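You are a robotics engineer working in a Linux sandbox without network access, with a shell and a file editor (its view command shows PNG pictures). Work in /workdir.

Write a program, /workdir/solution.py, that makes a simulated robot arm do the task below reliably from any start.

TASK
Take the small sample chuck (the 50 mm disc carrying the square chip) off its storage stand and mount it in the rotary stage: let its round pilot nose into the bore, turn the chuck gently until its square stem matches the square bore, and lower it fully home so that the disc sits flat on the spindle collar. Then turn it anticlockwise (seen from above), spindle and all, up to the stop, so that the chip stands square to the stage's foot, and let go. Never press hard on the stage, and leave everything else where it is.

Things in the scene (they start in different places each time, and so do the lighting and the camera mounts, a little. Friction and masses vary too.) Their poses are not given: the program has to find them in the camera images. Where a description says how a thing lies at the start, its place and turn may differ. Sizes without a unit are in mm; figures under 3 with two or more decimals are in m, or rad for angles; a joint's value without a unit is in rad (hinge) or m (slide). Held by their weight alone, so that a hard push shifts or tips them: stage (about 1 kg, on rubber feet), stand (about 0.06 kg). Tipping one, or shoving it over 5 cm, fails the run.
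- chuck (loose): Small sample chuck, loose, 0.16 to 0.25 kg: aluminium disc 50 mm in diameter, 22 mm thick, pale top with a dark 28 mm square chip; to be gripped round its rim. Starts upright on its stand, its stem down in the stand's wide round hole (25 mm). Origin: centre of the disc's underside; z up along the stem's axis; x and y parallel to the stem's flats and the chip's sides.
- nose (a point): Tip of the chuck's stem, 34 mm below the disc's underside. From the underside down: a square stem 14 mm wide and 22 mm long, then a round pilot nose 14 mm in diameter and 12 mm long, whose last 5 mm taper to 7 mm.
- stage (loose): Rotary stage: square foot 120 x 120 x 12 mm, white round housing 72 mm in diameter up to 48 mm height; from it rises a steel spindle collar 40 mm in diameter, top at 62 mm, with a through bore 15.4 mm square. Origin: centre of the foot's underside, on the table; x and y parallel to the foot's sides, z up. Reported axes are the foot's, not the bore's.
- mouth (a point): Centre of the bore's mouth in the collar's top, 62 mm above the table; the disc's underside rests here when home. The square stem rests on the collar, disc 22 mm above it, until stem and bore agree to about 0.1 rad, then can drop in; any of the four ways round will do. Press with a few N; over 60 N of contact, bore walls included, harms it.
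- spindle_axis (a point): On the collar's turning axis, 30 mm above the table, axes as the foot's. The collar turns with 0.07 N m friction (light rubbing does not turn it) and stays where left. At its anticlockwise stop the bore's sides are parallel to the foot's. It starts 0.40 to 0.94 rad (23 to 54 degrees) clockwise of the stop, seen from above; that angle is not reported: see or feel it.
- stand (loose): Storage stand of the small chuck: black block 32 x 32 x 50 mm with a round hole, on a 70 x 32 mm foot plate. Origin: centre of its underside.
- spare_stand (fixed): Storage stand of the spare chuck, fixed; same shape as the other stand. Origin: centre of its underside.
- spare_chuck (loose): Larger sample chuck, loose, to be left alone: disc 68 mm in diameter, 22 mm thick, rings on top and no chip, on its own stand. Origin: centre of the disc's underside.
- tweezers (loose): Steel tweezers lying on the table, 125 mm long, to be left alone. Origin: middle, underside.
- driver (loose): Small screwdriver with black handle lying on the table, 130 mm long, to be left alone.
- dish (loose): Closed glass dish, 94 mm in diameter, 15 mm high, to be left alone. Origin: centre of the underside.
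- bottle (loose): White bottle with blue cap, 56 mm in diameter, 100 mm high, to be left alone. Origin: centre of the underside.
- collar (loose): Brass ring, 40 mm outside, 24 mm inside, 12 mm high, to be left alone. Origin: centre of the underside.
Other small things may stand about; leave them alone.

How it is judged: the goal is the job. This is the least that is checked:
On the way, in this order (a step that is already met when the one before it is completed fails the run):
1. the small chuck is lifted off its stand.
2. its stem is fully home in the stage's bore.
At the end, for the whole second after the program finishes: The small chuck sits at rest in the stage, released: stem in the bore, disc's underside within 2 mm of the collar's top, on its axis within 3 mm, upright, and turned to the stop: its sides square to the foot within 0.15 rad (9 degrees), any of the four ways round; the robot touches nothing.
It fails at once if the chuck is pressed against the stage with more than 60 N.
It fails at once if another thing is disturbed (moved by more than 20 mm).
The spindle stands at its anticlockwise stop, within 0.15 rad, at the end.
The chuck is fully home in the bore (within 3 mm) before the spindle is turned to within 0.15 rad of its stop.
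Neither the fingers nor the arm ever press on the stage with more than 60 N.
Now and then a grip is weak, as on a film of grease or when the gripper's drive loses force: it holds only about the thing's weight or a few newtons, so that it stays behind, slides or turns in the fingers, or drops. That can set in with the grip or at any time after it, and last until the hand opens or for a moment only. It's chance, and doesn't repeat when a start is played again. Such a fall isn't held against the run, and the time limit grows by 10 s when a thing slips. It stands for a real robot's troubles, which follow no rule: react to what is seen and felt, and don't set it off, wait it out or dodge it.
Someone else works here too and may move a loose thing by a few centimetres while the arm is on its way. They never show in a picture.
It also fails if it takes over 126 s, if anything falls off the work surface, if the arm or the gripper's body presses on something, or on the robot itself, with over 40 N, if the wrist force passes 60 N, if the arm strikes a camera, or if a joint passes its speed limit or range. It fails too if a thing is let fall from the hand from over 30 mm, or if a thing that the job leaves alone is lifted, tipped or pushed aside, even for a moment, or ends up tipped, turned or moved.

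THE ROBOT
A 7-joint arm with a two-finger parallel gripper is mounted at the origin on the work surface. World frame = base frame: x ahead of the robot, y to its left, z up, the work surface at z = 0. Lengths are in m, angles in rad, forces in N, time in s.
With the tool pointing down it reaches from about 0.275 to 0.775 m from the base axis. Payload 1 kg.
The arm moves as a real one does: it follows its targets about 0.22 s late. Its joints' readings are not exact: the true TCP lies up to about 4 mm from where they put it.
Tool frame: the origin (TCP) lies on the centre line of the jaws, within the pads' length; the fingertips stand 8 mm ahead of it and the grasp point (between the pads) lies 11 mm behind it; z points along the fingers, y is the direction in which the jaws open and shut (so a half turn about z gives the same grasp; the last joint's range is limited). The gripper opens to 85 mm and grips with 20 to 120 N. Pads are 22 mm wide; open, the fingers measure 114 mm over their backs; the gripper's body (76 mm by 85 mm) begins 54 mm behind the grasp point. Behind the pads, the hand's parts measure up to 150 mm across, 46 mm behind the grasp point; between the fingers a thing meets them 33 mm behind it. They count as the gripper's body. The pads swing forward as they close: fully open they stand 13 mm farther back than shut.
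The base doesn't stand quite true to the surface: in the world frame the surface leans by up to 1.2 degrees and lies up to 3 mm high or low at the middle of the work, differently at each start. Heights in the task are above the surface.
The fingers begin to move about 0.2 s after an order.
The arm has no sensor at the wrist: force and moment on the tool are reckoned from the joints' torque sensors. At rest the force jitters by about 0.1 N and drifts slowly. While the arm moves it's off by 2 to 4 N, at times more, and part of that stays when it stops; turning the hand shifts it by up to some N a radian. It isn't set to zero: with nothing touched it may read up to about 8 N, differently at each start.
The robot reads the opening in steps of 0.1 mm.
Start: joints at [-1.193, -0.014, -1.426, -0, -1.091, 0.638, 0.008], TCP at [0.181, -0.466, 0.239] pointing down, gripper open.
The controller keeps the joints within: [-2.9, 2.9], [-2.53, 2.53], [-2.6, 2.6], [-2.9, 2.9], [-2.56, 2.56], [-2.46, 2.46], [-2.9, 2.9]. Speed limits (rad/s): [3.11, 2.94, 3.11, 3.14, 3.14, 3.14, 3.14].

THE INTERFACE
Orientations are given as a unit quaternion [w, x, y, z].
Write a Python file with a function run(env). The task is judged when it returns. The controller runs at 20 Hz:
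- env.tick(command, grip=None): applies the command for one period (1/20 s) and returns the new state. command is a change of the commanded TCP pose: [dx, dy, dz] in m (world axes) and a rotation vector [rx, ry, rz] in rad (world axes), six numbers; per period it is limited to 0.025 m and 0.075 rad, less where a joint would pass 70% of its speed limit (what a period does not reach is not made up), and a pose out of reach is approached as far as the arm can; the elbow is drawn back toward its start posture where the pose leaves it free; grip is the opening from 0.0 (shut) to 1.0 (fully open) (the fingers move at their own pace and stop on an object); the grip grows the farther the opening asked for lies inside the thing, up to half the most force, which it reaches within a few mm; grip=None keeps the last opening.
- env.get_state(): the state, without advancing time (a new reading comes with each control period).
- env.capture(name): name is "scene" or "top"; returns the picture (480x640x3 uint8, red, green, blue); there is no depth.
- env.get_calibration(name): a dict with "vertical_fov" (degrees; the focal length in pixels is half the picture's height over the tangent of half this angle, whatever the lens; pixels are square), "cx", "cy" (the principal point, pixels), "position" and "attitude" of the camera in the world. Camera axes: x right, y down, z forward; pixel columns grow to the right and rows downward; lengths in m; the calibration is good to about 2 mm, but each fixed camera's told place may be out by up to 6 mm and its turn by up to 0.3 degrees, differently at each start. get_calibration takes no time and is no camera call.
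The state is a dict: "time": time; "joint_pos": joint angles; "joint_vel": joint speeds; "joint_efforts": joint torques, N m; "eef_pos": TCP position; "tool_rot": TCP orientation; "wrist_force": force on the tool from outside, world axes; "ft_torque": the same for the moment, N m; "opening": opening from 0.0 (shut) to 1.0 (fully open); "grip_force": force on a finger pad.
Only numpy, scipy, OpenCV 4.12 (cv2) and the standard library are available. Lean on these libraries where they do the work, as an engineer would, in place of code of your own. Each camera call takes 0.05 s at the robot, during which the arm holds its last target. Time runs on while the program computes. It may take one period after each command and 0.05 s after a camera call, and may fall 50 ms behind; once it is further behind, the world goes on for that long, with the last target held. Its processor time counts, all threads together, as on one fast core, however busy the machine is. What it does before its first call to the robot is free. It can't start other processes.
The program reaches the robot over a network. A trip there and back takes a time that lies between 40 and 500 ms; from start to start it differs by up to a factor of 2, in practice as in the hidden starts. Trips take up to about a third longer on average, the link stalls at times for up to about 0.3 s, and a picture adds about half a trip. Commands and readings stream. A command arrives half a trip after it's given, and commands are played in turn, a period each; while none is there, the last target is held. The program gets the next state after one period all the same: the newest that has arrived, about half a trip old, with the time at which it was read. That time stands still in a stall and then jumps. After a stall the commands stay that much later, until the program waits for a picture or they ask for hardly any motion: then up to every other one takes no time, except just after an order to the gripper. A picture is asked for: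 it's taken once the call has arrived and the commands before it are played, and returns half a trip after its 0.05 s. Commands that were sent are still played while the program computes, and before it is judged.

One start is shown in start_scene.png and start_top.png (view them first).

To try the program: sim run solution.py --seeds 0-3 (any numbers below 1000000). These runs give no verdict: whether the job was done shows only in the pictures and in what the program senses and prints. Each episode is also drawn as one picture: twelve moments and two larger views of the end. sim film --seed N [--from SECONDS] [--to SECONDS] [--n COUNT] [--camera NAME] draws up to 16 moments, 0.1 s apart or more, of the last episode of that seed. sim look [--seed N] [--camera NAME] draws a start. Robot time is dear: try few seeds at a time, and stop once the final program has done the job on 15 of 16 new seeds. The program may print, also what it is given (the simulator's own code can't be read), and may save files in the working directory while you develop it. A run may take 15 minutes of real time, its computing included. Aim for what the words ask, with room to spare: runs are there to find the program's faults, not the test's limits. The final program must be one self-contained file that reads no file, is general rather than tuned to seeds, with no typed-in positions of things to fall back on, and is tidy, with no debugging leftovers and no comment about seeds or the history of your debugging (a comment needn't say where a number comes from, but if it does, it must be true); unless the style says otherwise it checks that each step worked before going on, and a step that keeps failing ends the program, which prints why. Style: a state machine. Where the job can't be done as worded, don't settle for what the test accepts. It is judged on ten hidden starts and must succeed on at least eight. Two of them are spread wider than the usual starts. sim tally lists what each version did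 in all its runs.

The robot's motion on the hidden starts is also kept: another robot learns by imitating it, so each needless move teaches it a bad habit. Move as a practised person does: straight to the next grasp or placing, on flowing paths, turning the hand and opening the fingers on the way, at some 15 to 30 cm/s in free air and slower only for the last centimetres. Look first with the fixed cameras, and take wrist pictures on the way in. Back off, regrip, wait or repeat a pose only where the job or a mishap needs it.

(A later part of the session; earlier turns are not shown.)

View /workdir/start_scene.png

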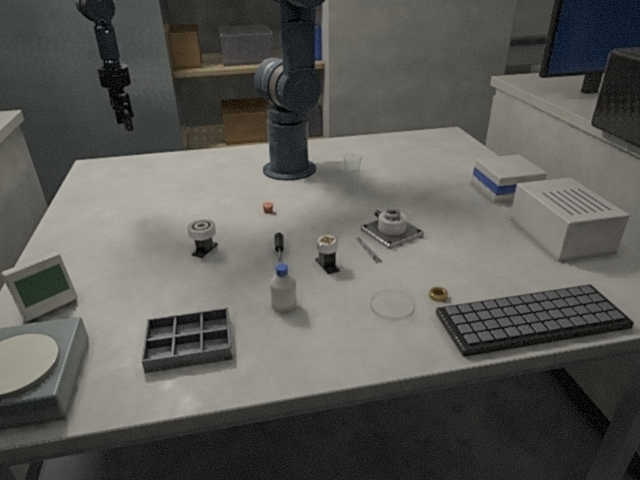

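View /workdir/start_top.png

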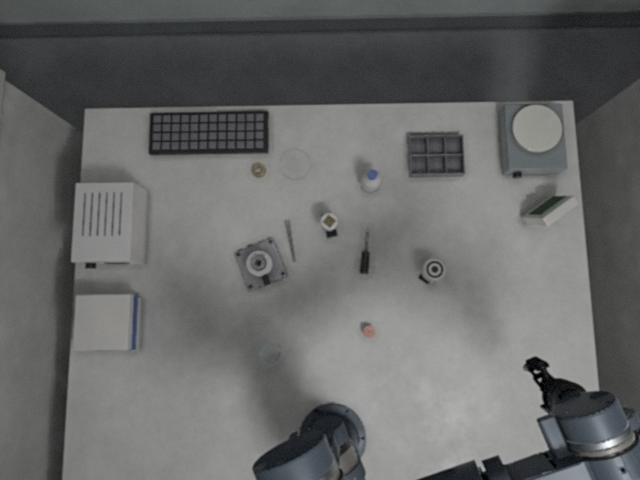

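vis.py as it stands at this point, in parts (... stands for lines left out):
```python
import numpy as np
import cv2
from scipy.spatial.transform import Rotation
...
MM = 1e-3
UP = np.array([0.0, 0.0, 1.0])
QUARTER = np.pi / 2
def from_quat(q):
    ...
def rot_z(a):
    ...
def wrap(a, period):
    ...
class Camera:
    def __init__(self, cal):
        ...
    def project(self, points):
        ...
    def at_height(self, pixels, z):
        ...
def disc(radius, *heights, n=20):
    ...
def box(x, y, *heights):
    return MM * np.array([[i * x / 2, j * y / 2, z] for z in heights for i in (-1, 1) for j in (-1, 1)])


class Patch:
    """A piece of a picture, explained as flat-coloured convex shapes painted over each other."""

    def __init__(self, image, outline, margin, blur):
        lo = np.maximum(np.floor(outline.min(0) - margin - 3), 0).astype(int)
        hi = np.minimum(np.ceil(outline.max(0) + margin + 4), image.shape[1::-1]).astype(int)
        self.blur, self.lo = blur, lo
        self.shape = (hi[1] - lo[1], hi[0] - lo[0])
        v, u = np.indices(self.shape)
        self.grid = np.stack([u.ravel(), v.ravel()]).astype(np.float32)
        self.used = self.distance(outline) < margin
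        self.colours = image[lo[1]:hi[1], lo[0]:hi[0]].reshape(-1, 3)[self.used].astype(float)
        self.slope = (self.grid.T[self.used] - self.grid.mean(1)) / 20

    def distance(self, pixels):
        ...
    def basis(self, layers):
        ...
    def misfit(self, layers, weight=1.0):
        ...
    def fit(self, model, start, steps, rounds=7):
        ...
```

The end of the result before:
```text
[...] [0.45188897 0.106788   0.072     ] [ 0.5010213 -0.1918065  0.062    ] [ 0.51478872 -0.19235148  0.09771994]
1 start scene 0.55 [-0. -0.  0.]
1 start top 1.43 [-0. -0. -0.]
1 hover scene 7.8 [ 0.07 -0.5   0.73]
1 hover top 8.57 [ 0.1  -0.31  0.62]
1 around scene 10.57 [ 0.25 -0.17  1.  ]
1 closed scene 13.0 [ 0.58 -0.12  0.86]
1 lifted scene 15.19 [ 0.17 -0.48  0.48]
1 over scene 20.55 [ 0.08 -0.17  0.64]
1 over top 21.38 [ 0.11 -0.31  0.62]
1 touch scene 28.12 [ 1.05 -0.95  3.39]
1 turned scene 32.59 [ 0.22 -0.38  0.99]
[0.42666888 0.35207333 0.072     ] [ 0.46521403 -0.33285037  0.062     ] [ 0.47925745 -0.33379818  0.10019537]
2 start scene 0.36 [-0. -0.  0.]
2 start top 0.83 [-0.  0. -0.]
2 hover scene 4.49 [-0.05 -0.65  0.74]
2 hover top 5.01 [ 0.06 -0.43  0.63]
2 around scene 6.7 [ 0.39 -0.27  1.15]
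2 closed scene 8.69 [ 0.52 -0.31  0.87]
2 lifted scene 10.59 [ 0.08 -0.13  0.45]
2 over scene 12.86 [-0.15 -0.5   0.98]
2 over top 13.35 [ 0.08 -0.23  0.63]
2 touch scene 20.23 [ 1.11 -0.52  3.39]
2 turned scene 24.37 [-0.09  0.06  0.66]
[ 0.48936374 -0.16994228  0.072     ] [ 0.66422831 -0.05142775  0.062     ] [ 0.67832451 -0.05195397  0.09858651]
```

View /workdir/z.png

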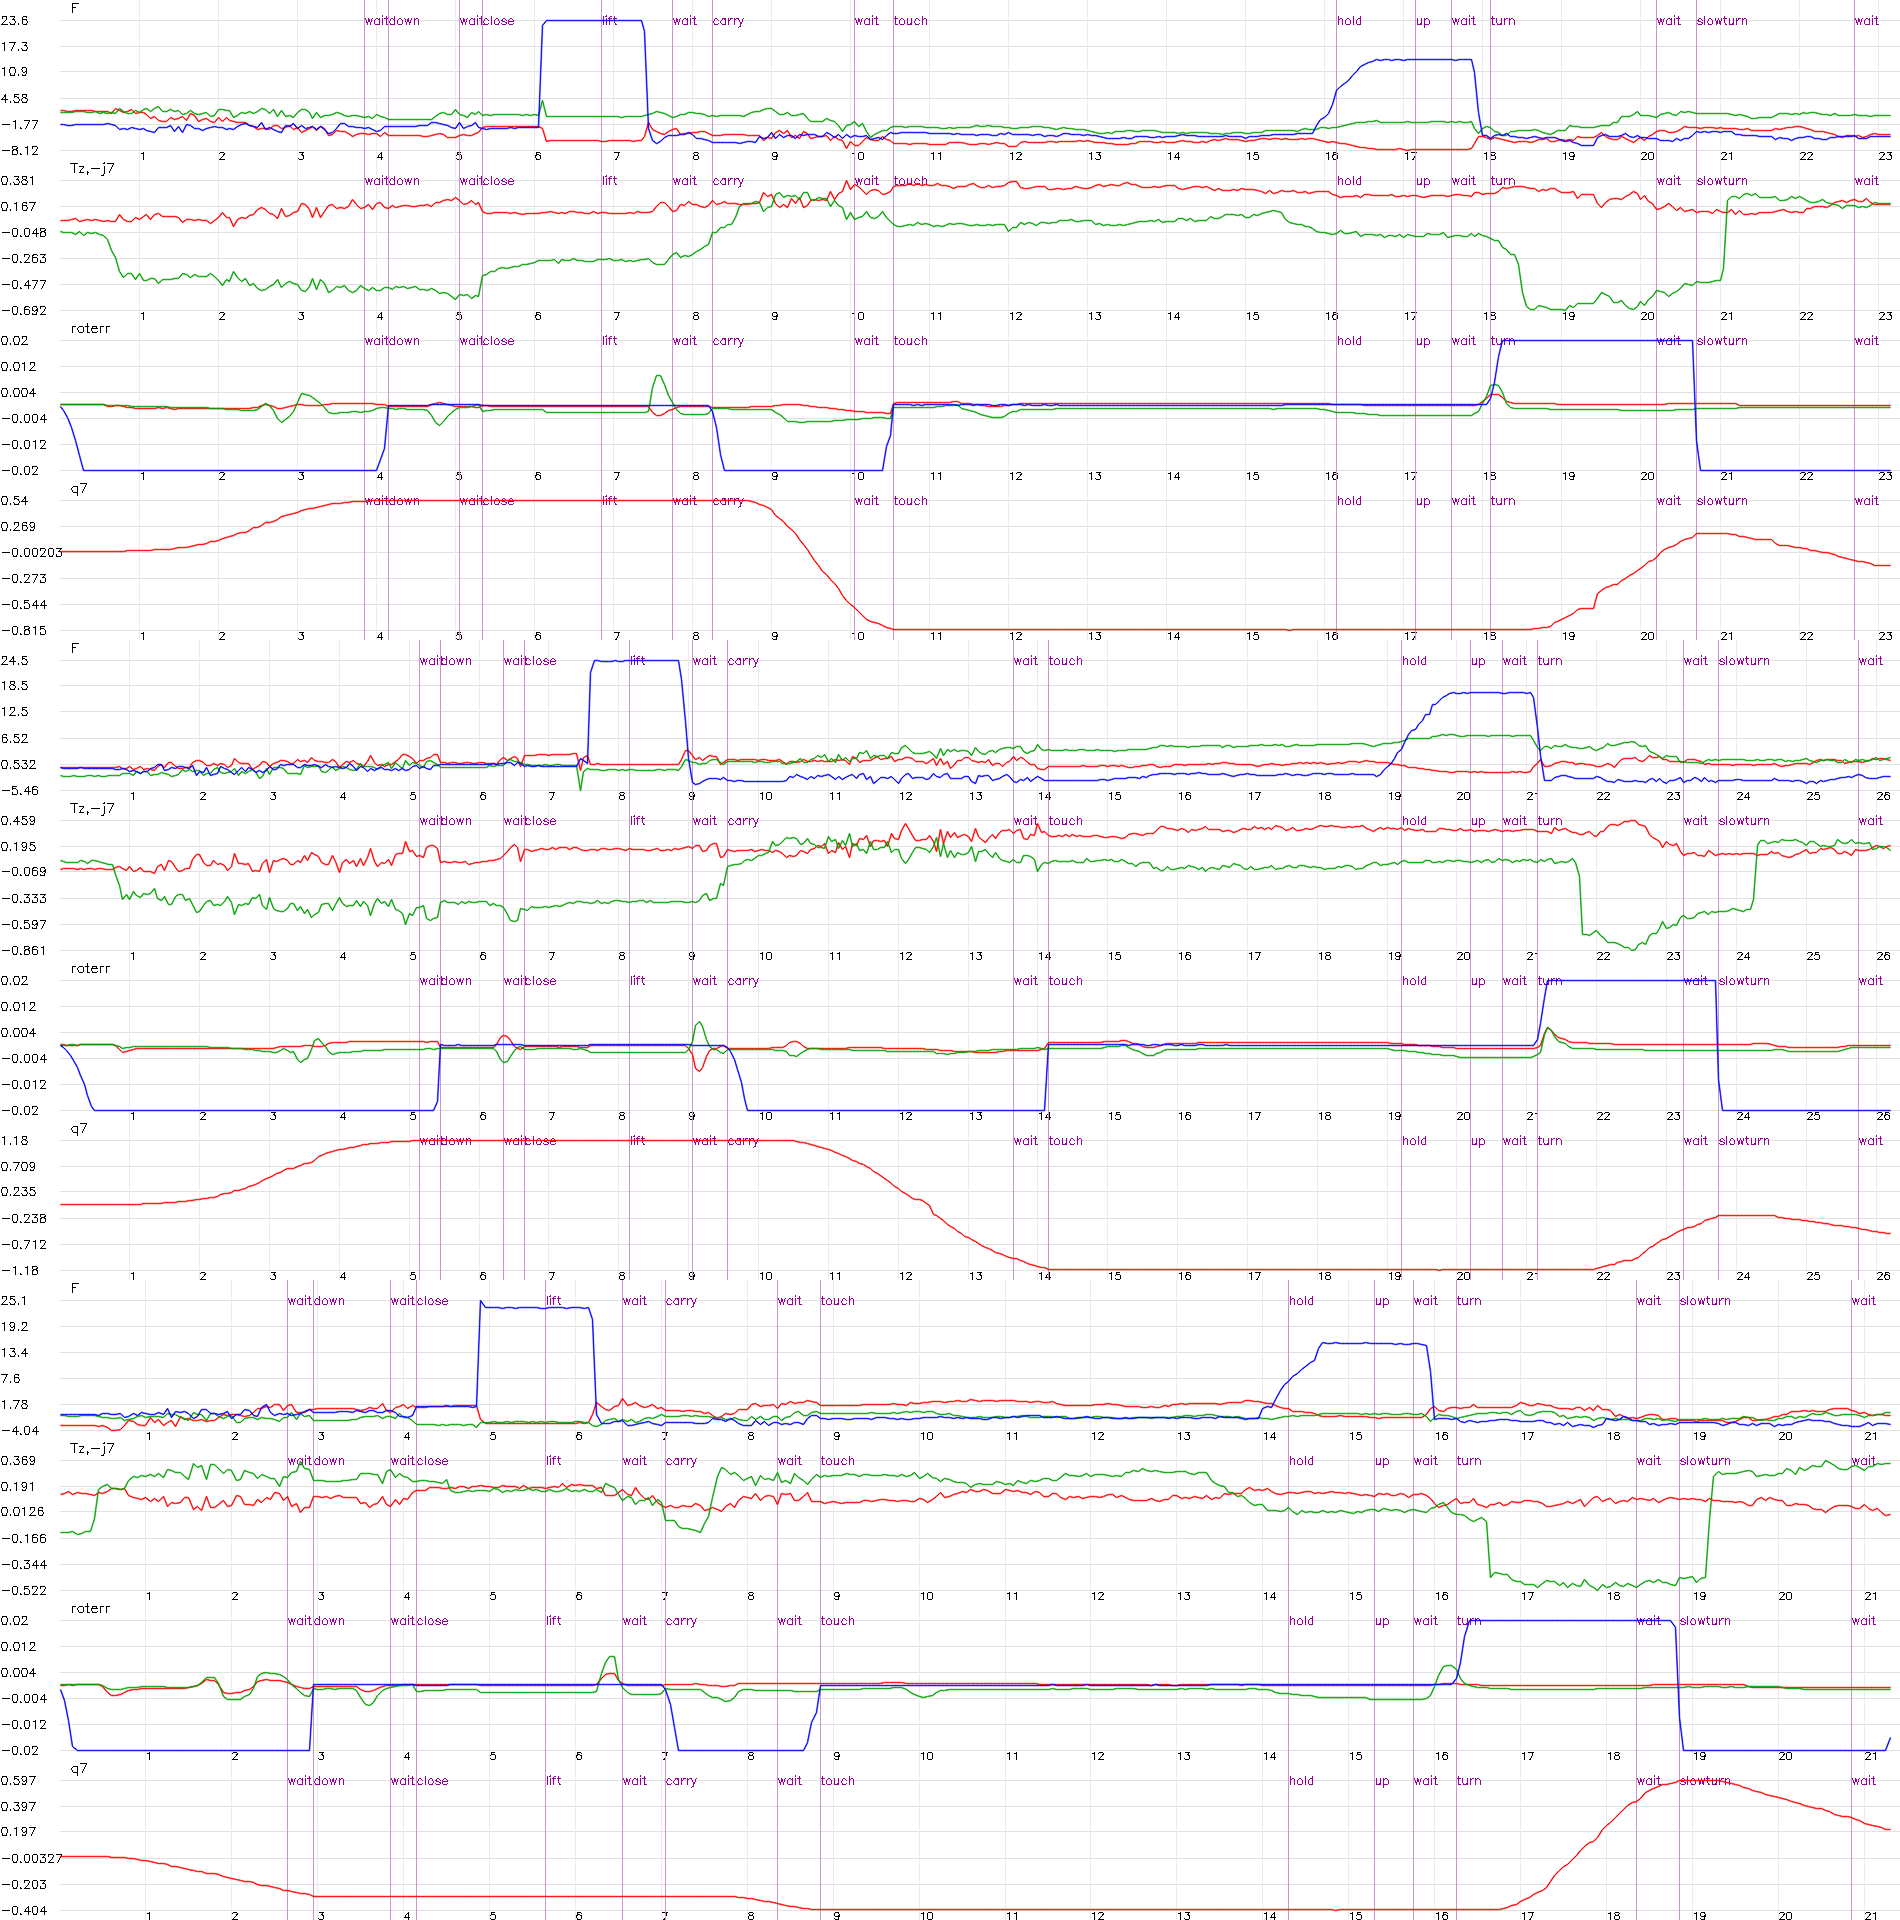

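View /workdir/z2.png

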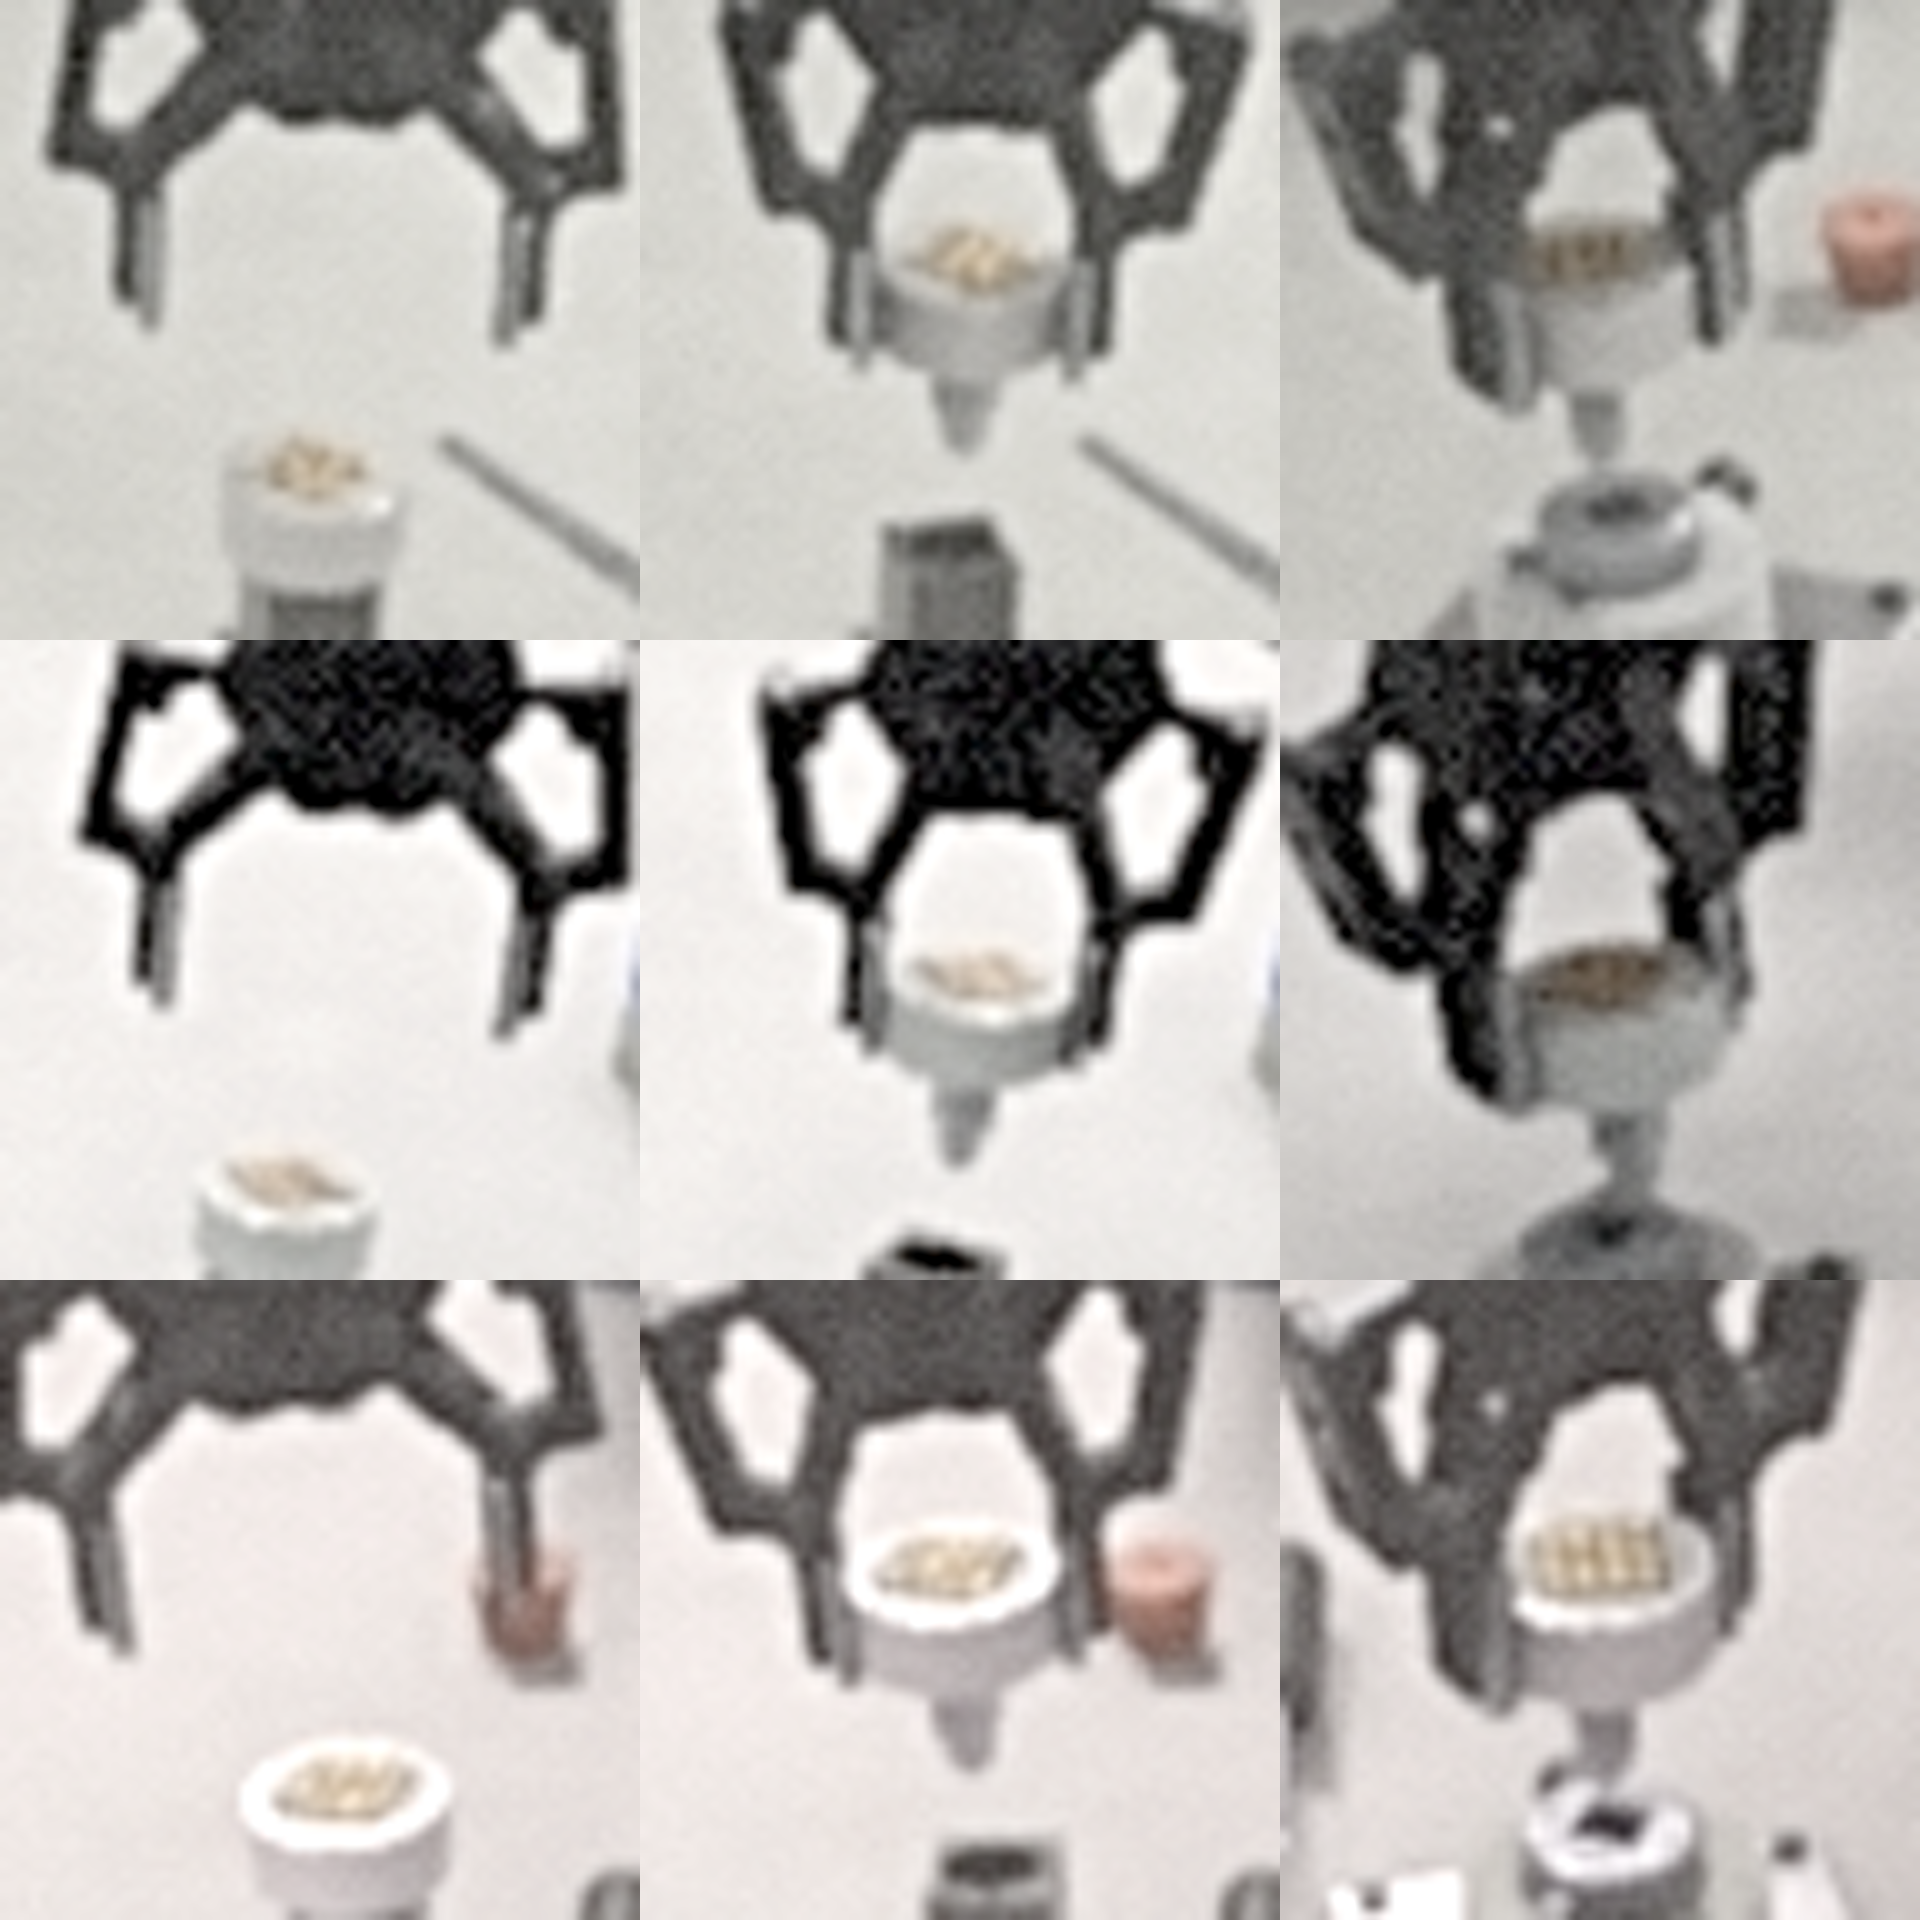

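```bash
cd /workdir; cat > hand.py <<'E'
from vis import *
import pickle
from scipy.optimize import least_squares
def slab(width, *yz):
    return MM*np.array([[s*width/2,y,z] for s in(-1,1) for y,z in yz])
def bar(a,b,thick,width):
    d=(b-a)/np.linalg.norm(b-a)*thick/2; n=np.array([d[1],-d[0]])
    return slab(width,a+n,a-n,b+n,b-n,a-d,b+d)
N=dict(bw=50,by=33,bz=-88,pw=34,py=18,pz=-81,it=10,iw=35,dt=12,dw=20,ct=10,cw=25,ft=10,fw=22,fb=13,fw2=15,ftip=30,pt=7,p0=7,p1=44,ox=18.3,oz=-6.3,ex=31.5,ez=-3.8,gap=0,bz2=-115)
def hand_parts(opening,n):
    half=opening*42.5+n['gap']
    t=np.arcsin((half-6)/57)
    root=np.array([13.2,-95.]);K=root+57*np.array([np.sin(t),np.cos(t)]);F=K+[n['ox'],n['oz']]
    D=np.array([30.6,-101.]);E=D+rot_z(.695-t)[:2,:2]@[n['ex'],n['ez']]
    links=[bar(root,K,n['it'],n['iw']),bar(D,E,n['dt'],n['dw']),bar(E,F,n['ct'],n['cw']),bar(K,F,n['ft'],n['fw']),
      slab(n['fw2'],(half+5,K[1]),(half+n['fb'],K[1]),(half+5,K[1]+n['ftip']+10),(half+n['fb'],K[1]+n['ftip']+10))]
    pad=slab(22,*[(y,K[1]+z) for y in(half,half+n['pt']) for z in(n['p0'],n['p1'])])
    body=[disc(37.5,-170,n['bz2'],n=12),box(n['bw'],2*n['by'],-130,n['bz']),box(n['pw'],2*n['py'],-100,n['pz'])]
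    return body,links,pad
def layers(cam,s,n,shift,chuck=None):
    R=from_quat(s['tool_rot']);p=s['eef_pos'];body,links,pad=hand_parts(s['opening'],n)
    P=lambda x:cam.project(p+x@R.T)+shift
    m=np.array([1,-1,1])
    return [[P(pad),P(pad*m)],[P(b) for b in body]+[P(l*k) for l in links for k in(1,m)]]
if __name__=='__main__':
  items=[]
  for k in range(3):
    d=pickle.load(open('data/e%02d.pkl'%k,'rb'));cam=Camera(d['cal']['scene'])
    for tag,nm,im,s,p,R in d['pics']:
        if nm=='scene' and tag in('hover','lifted','over','turned'):
            R=from_quat(s['tool_rot'])
            zb=8 if tag=='hover' else -42
            pa=Patch(im,cam.project(s['eef_pos']+box(10,165,-115,zb)@R.T),2,.7)
            sh,q=pa.fit(lambda p:layers(cam,s,N,p),[0,0],[.1,.1],15);print(k,tag,sh,q);items.append([pa,cam,s,sh,im])
  keys=list(N);x0=np.array([N[k] for k in keys],float);x=x0.copy()
  for it in range(4):
    def res(x):
        n=dict(zip(keys,x));return np.concatenate([pa.misfit(layers(cam,s,n,sh)).mean(1)/10 for pa,cam,s,sh,im in items]+[(x-x0)*.5])
    x=least_squares(res,x,diff_step=None,jac=lambda x:np.stack([(res(x+d)-res(x-d))/.4 for d in np.eye(len(x))*.2],1),max_nfev=5,loss='soft_l1').x
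    n=dict(zip(keys,x.round(1).tolist()))
    for I in items:I[3],q=I[0].fit(lambda p:layers(I[1],I[2],n,p),I[3],[.1,.1]);I.append(q)
    print(n)
  for I in items:print(I[3].round(2),I[-1])
  T=[]
  for pa,cam,s,sh,im,*_ in items:
    r=np.zeros((pa.grid.shape[1],3));r[pa.used]=pa.res;T.append(cv2.resize((128+r.reshape(*pa.shape,3)*2).clip(0,255).astype(np.uint8),(450,400),interpolation=0))
  cv2.imwrite('z.png',cv2.vconcat([cv2.hconcat(T[i*4:i*4+4]) for i in range(3)]))
E
OMP_NUM_THREADS=1 python3 hand.py
```

View /workdir/z.png

```text
0 hover [-0.50552026 -1.62280537] 0.8515523048277545
0 lifted [-0.37918028 -1.62202745] 0.8485327138296618
0 over [-0.75246042 -2.32509345] 0.7196623902367922
0 turned [-0.92798791 -1.67756259] 0.6927621071688066
1 hover [-0.62586207  2.49632656] 0.7149382711482192
1 lifted [-0.48534025  3.31631564] 0.7579511609404411
1 over [-0.18274864  3.5977796 ] 0.8013886595573635
1 turned [-0.4960262   3.67123809] 0.7851314102970951
2 hover [-1.20864602 -0.23809503] 0.7183884152135629
2 lifted [-1.21888056 -0.10325756] 0.7483444516541324
2 over [-1.28248596 -0.23288054] 0.6036633815839283
2 turned [-1.52385567 -0.68045494] 0.8198828457043654
{'bw': 15.6, 'by': 36.0, 'bz': -85.1, 'pw': 21.2, 'py': 20.4, 'pz': -70.2, 'it': 7.6, 'iw': 32.9, 'dt': 12.1, 'dw': 2.3, 'ct': 9.4, 'cw': 23.0, 'ft': 7.2, 'fw': 15.4, 'fb': 10.7, 'fw2': 20.1, 'ftip': 29.8, 'pt': 3.5, 'p0': 6.0, 'p1': 43.0, 'ox': 17.2, 'oz': -6.4, 'ex': 31.4, 'ez': -1.5, 'gap': 1.6, 'bz2': -109.9}
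Traceback (most recent call last):
  File "/workdir/hand.py", line 39, in <module>
    x=least_squares(res,x,diff_step=None,jac=lambda x:np.stack([(res(x+d)-res(x-d))/.4 for d in np.eye(len(x))*.2],1),max_nfev=5,loss='soft_l1').x
      ~~~~~~~~~~~~~^^^^^^^^^^^^^^^^^^^^^^^^^^^^^^^^^^^^^^^^^^^^^^^^^^^^^^^^^^^^^^^^^^^^^^^^^^^^^^^^^^^^^^^^^^^^^^^^^^^^^^^^^^^^^^^^^^^^^^^^^^^^^
  File "/workdir/hand.py", line 38, in res
    n=dict(zip(keys,x));return np.concatenate([pa.misfit(layers(cam,s,n,sh)).mean(1)/10 for pa,cam,s,sh,im in items]+[(x-x0)*.5])
                                                                                            ^^^^^^^^^^^^^^
ValueError: too many values to unpack (expected 5)
```

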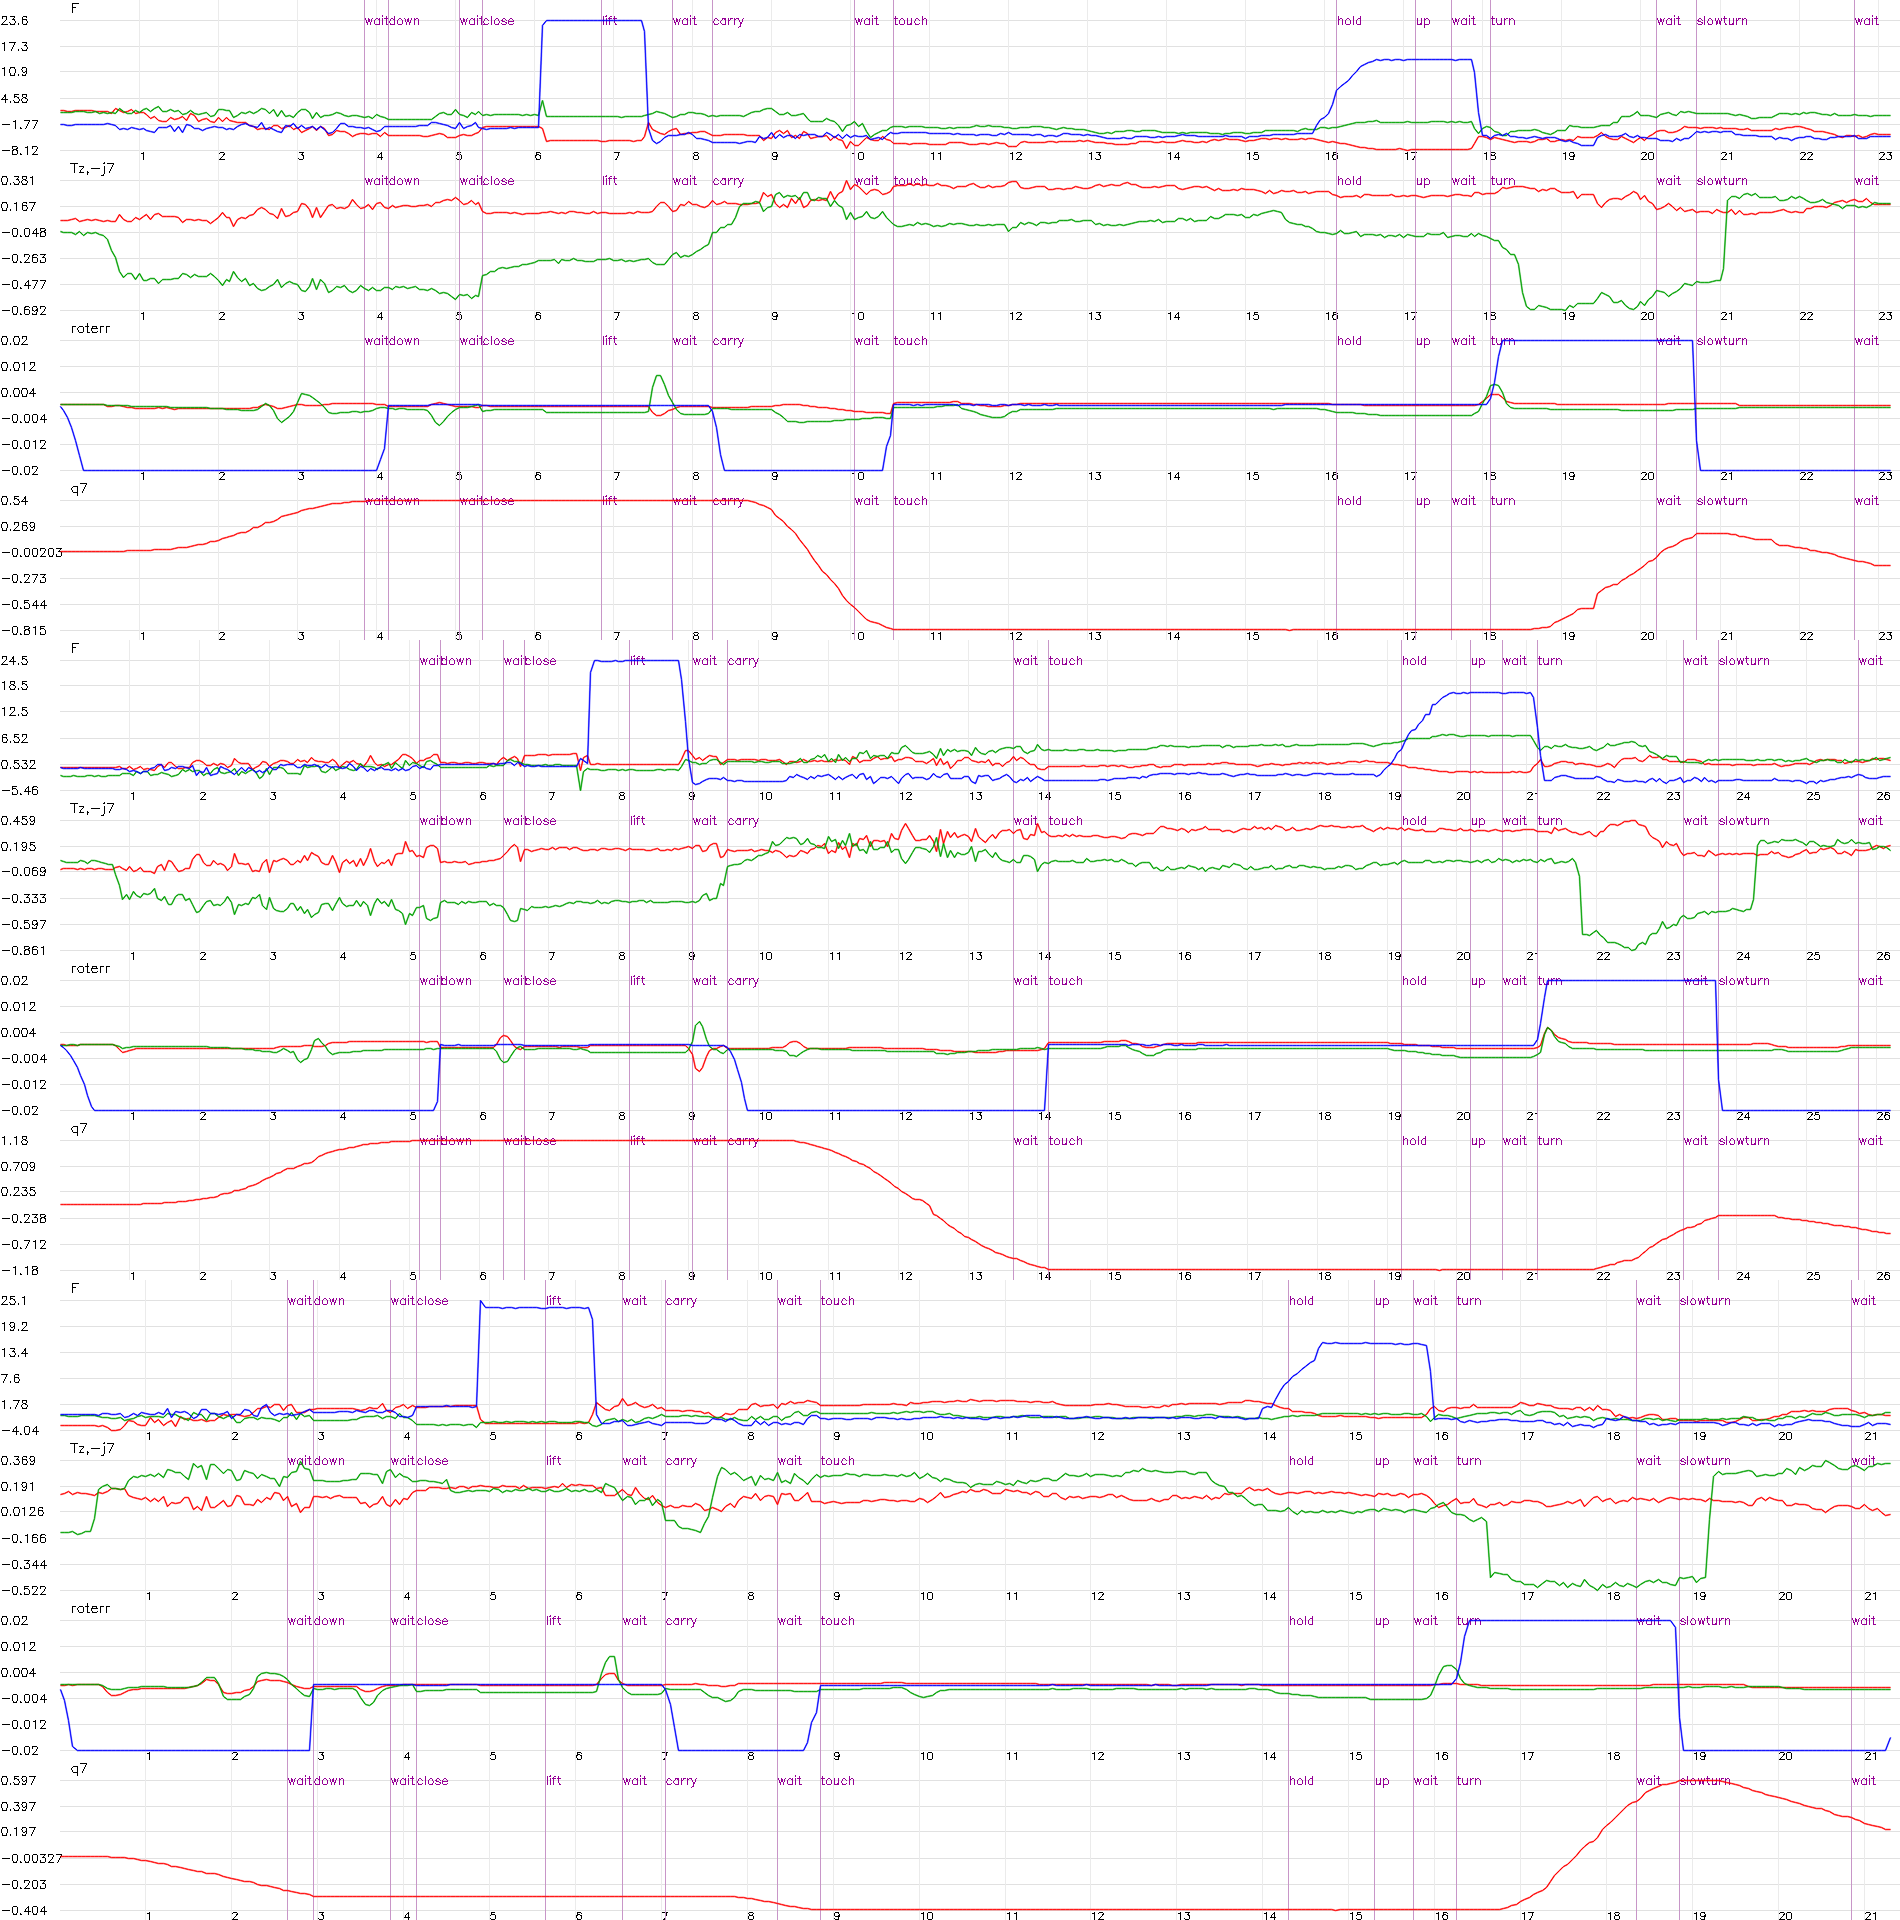

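```bash
cd /workdir; python3 - <<'E'
s=open('vis.py').read()
s=s.replace("""    def __init__(self, image, outline, margin, blur):
""","""    def __init__(self, image, shapes, margin, blur):
        shapes = shapes if isinstance(shapes, list) else [shapes]
        outline = np.vstack(shapes)
""").replace("self.distance(outline) < margin","np.min([self.distance(s) for s in shapes], 0) < margin")
open('vis.py','w').write(s)
E
cat > hand.py <<'E'
from vis import *
import pickle
from scipy.optimize import least_squares
def slab(width, *yz):
    return MM*np.array([[s*width/2,y,z] for s in(-1,1) for y,z in yz])
def bar(a,b,thick,width):
    d=(b-a)/np.linalg.norm(b-a)*thick/2; n=np.array([d[1],-d[0]])
    return slab(width,a+n,a-n,b+n,b-n,a-d,b+d)
N=dict(bw=35,by=36,bz=-90,pw=30,py=20,pz=-76,it=8,iw=35,dt=12,dw=12,ct=9.5,cw=23,ft=8,fw=15,fb=12,fw2=17,ftip=30,pt=6,p0=6,p1=43,ox=18.3,oz=-6.3,ex=31.5,ez=-3.8,gap=0,bz2=-115,rz=-93,sq=1,blur=7,chipz=22.5,chip=28,topr=24)
def hand_parts(opening,n):
    half=opening*42.5+n['gap']+(n['sq'] if opening<.8 else 0)
    t=np.arcsin((half-6)/57)
    root=np.array([13.2,n['rz']]);K=root+57*np.array([np.sin(t),np.cos(t)]);F=K+[n['ox'],n['oz']]
    D=root+[17.4,-6];E=D+rot_z(.695-t)[:2,:2]@[n['ex'],n['ez']]
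    links=[bar(root,K,n['it'],n['iw']),bar(D,E,n['dt'],n['dw']),bar(E,F,n['ct'],n['cw']),bar(K,F,n['ft'],n['fw']),
      slab(n['fw2'],(half+5,K[1]),(half+n['fb'],K[1]),(half+5,K[1]+n['ftip']+10),(half+n['fb'],K[1]+n['ftip']+10))]
    pad=slab(22,*[(y,K[1]+z) for y in(half,half+n['pt']) for z in(n['p0'],n['p1'])])
    body=[disc(37.5,-170,n['bz2'],n=12),box(n['bw'],2*n['by'],-130,n['bz']),box(n['pw'],2*n['py'],-100,n['pz'])]
    return body,links,pad
def layers(cam,s,n,q,yaw):
    R=from_quat(s['tool_rot']);p=s['eef_pos'];body,links,pad=hand_parts(s['opening'],n)
    P=lambda x:cam.project(p+x@R.T)+q[:2]
    m=np.array([1,np.sign((cam.pos-p)@R[:,1]),1]);far=m*[1,-1,1]
    L=[[P(b) for b in body]+[P(l*k) for l in links for k in(far,m)],[P(pad*far)]]
    if len(q)>2:
        C=lambda x:cam.project(p-.004*UP+x@rot_z(yaw).T)+q[2:4]
        L+=[[C(box(14,14,0,-22)),C(np.vstack([disc(7,-22,-29,n=10),disc(3.5,-34,n=8)]))],[C(disc(25,0,22))],[C(disc(n['topr'],22))],[C(box(n['chip'],n['chip'],n['chipz']))]]
    return L+[[P(pad*m)],[P(l*m) for l in links[3:]]]
if __name__=='__main__':
  items=[]
  for k in range(3):
    d=pickle.load(open('data/e%02d.pkl'%k,'rb'));cam=Camera(d['cal']['scene'])
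    for tag,nm,im,s,p,R in d['pics']:
        if nm=='scene' and tag in('hover','lifted','over','turned'):
            R=from_quat(s['tool_rot']);y=np.arctan2(R[1,0],R[0,0])
            if tag=='hover':y0=y
            yaw=d['a']+y-y0;sh=np.zeros(2 if tag=='hover' else 4)
            for it in range(2):
                L=layers(cam,s,N,sh,yaw)
                pa=Patch(im,L[0][1:]+sum(L[1:],[]),3,.7)
                sh,q=pa.fit(lambda p:layers(cam,s,N,p,yaw),sh,sh*0+.1,15)
            print(k,tag,sh,q);items.append([pa,cam,s,sh,yaw,q])
  keys=list(N);x0=np.array([N[k] for k in keys],float);x=x0.copy()
  for it in range(5):
    def res(x):
        n=dict(zip(keys,x))
        for I in items:I[0].blur=n['blur']/10
        return np.concatenate([pa.misfit(layers(cam,s,n,sh,yaw)).mean(1)/10 for pa,cam,s,sh,yaw,q in items]+[(x-x0)*.7])
    x=least_squares(res,x,jac=lambda x:np.stack([(res(x+d)-res(x-d))/.4 for d in np.eye(len(x))*.2],1),max_nfev=3,loss='soft_l1').x
    n=dict(zip(keys,x.round(1).tolist()))
    for I in items:I[3],I[5]=I[0].fit(lambda p:layers(I[1],I[2],n,p,I[4]),I[3],I[3]*0+.1)
  print(n)
  for I in items:print(I[3].round(2),(I[3][-2:]-I[3][:2]).round(2),I[-1])
  T=[]
  for pa,*_ in items:
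    r=np.zeros((pa.grid.shape[1],3));r[pa.used]=pa.res;T.append(cv2.resize((128+r.reshape(*pa.shape,3)*2).clip(0,255).astype(np.uint8),(400,440),interpolation=0))
  cv2.imwrite('z.png',cv2.vconcat([cv2.hconcat(T[i*4:i*4+4]) for i in range(3)]))
E
time OMP_NUM_THREADS=1 python3 hand.py
```

View /workdir/z.png

```text
0 hover [-0.38573161 -2.97288298] 0.8402872291088317
0 lifted [-0.26386084 -2.7209723  -0.08461276 -5.1678895 ] 0.8447031156422659
0 over [-0.81159394 -3.45627899  0.50399477  2.30651704] 0.7198847802173394
0 turned [-1.07520057 -2.73319966  0.67890029  0.8731091 ] 0.7294252737713907
1 hover [-0.58226552  2.18403408] 0.8079766807253193
1 lifted [-0.34045642  2.48021145 -0.1897222   2.24940362] 0.8323714158190931
1 over [-0.32728409  2.75259686  0.45007019  2.95776954] 0.772379842404243
1 turned [-0.74722134  2.72111672 -1.58185115  3.37415159] 0.7479336532818447
2 hover [-1.42878915 -1.41459517] 0.7368644353447165
2 lifted [-1.23678624 -1.24137365 -1.44589693 -2.20114529] 0.802427597944408
2 over [-1.47869826 -1.73047622 -0.94037107 -2.45544129] 0.7557282646522239
2 turned [-1.58603948 -1.40352792 -2.3078632  -1.8841098 ] 0.7876714001799695
{'bw': 20.0, 'by': 35.8, 'bz': -85.9, 'pw': 43.6, 'py': 19.7, 'pz': -73.1, 'it': 8.8, 'iw': 28.5, 'dt': 11.4, 'dw': 2.2, 'ct': 9.9, 'cw': 22.9, 'ft': 5.7, 'fw': 18.3, 'fb': 11.3, 'fw2': -13.3, 'ftip': 26.2, 'pt': 4.4, 'p0': 6.7, 'p1': 42.1, 'ox': 17.6, 'oz': -5.7, 'ex': 31.6, 'ez': -1.8, 'gap': 1.1, 'bz2': -136.9, 'rz': -93.4, 'sq': -0.1, 'blur': 6.7, 'chipz': 23.0, 'chip': 33.6, 'topr': 25.5}
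[-0.44 -2.72] [0. 0.] 0.9272358017663234
[-0.26 -2.65 -0.02 -5.51] [ 0.24 -2.86] 0.9192388216459151
[-0.82 -3.35  0.51  2.69] [1.33 6.04] 0.7775794558848159
[-1.11 -2.95  0.26  1.04] [1.37 4.  ] 0.7999710828998132
[-0.62  2.51] [0. 0.] 0.9203441169631181
[-0.35  2.53 -0.19  2.25] [ 0.16 -0.28] 0.9250122530261153
[-0.38  2.62  0.5   3.2 ] [0.89 0.58] 0.889949004508571
[-0.71  2.81 -1.43  3.59] [-0.72  0.78] 0.8811545648993018
[-1.42 -1.2 ] [0. 0.] 0.8506630441506566
[-1.29 -1.17 -1.42 -2.45] [-0.13 -1.28] 0.8900521238752174
[-1.58 -1.69 -1.04 -2.56] [ 0.53 -0.87] 0.8488195757678265
[-1.58 -1.6  -2.35 -2.06] [-0.77 -0.47] 0.8576176687273072

real	0m22.783s
user	0m21.:00s
sys	0m0.322s
```

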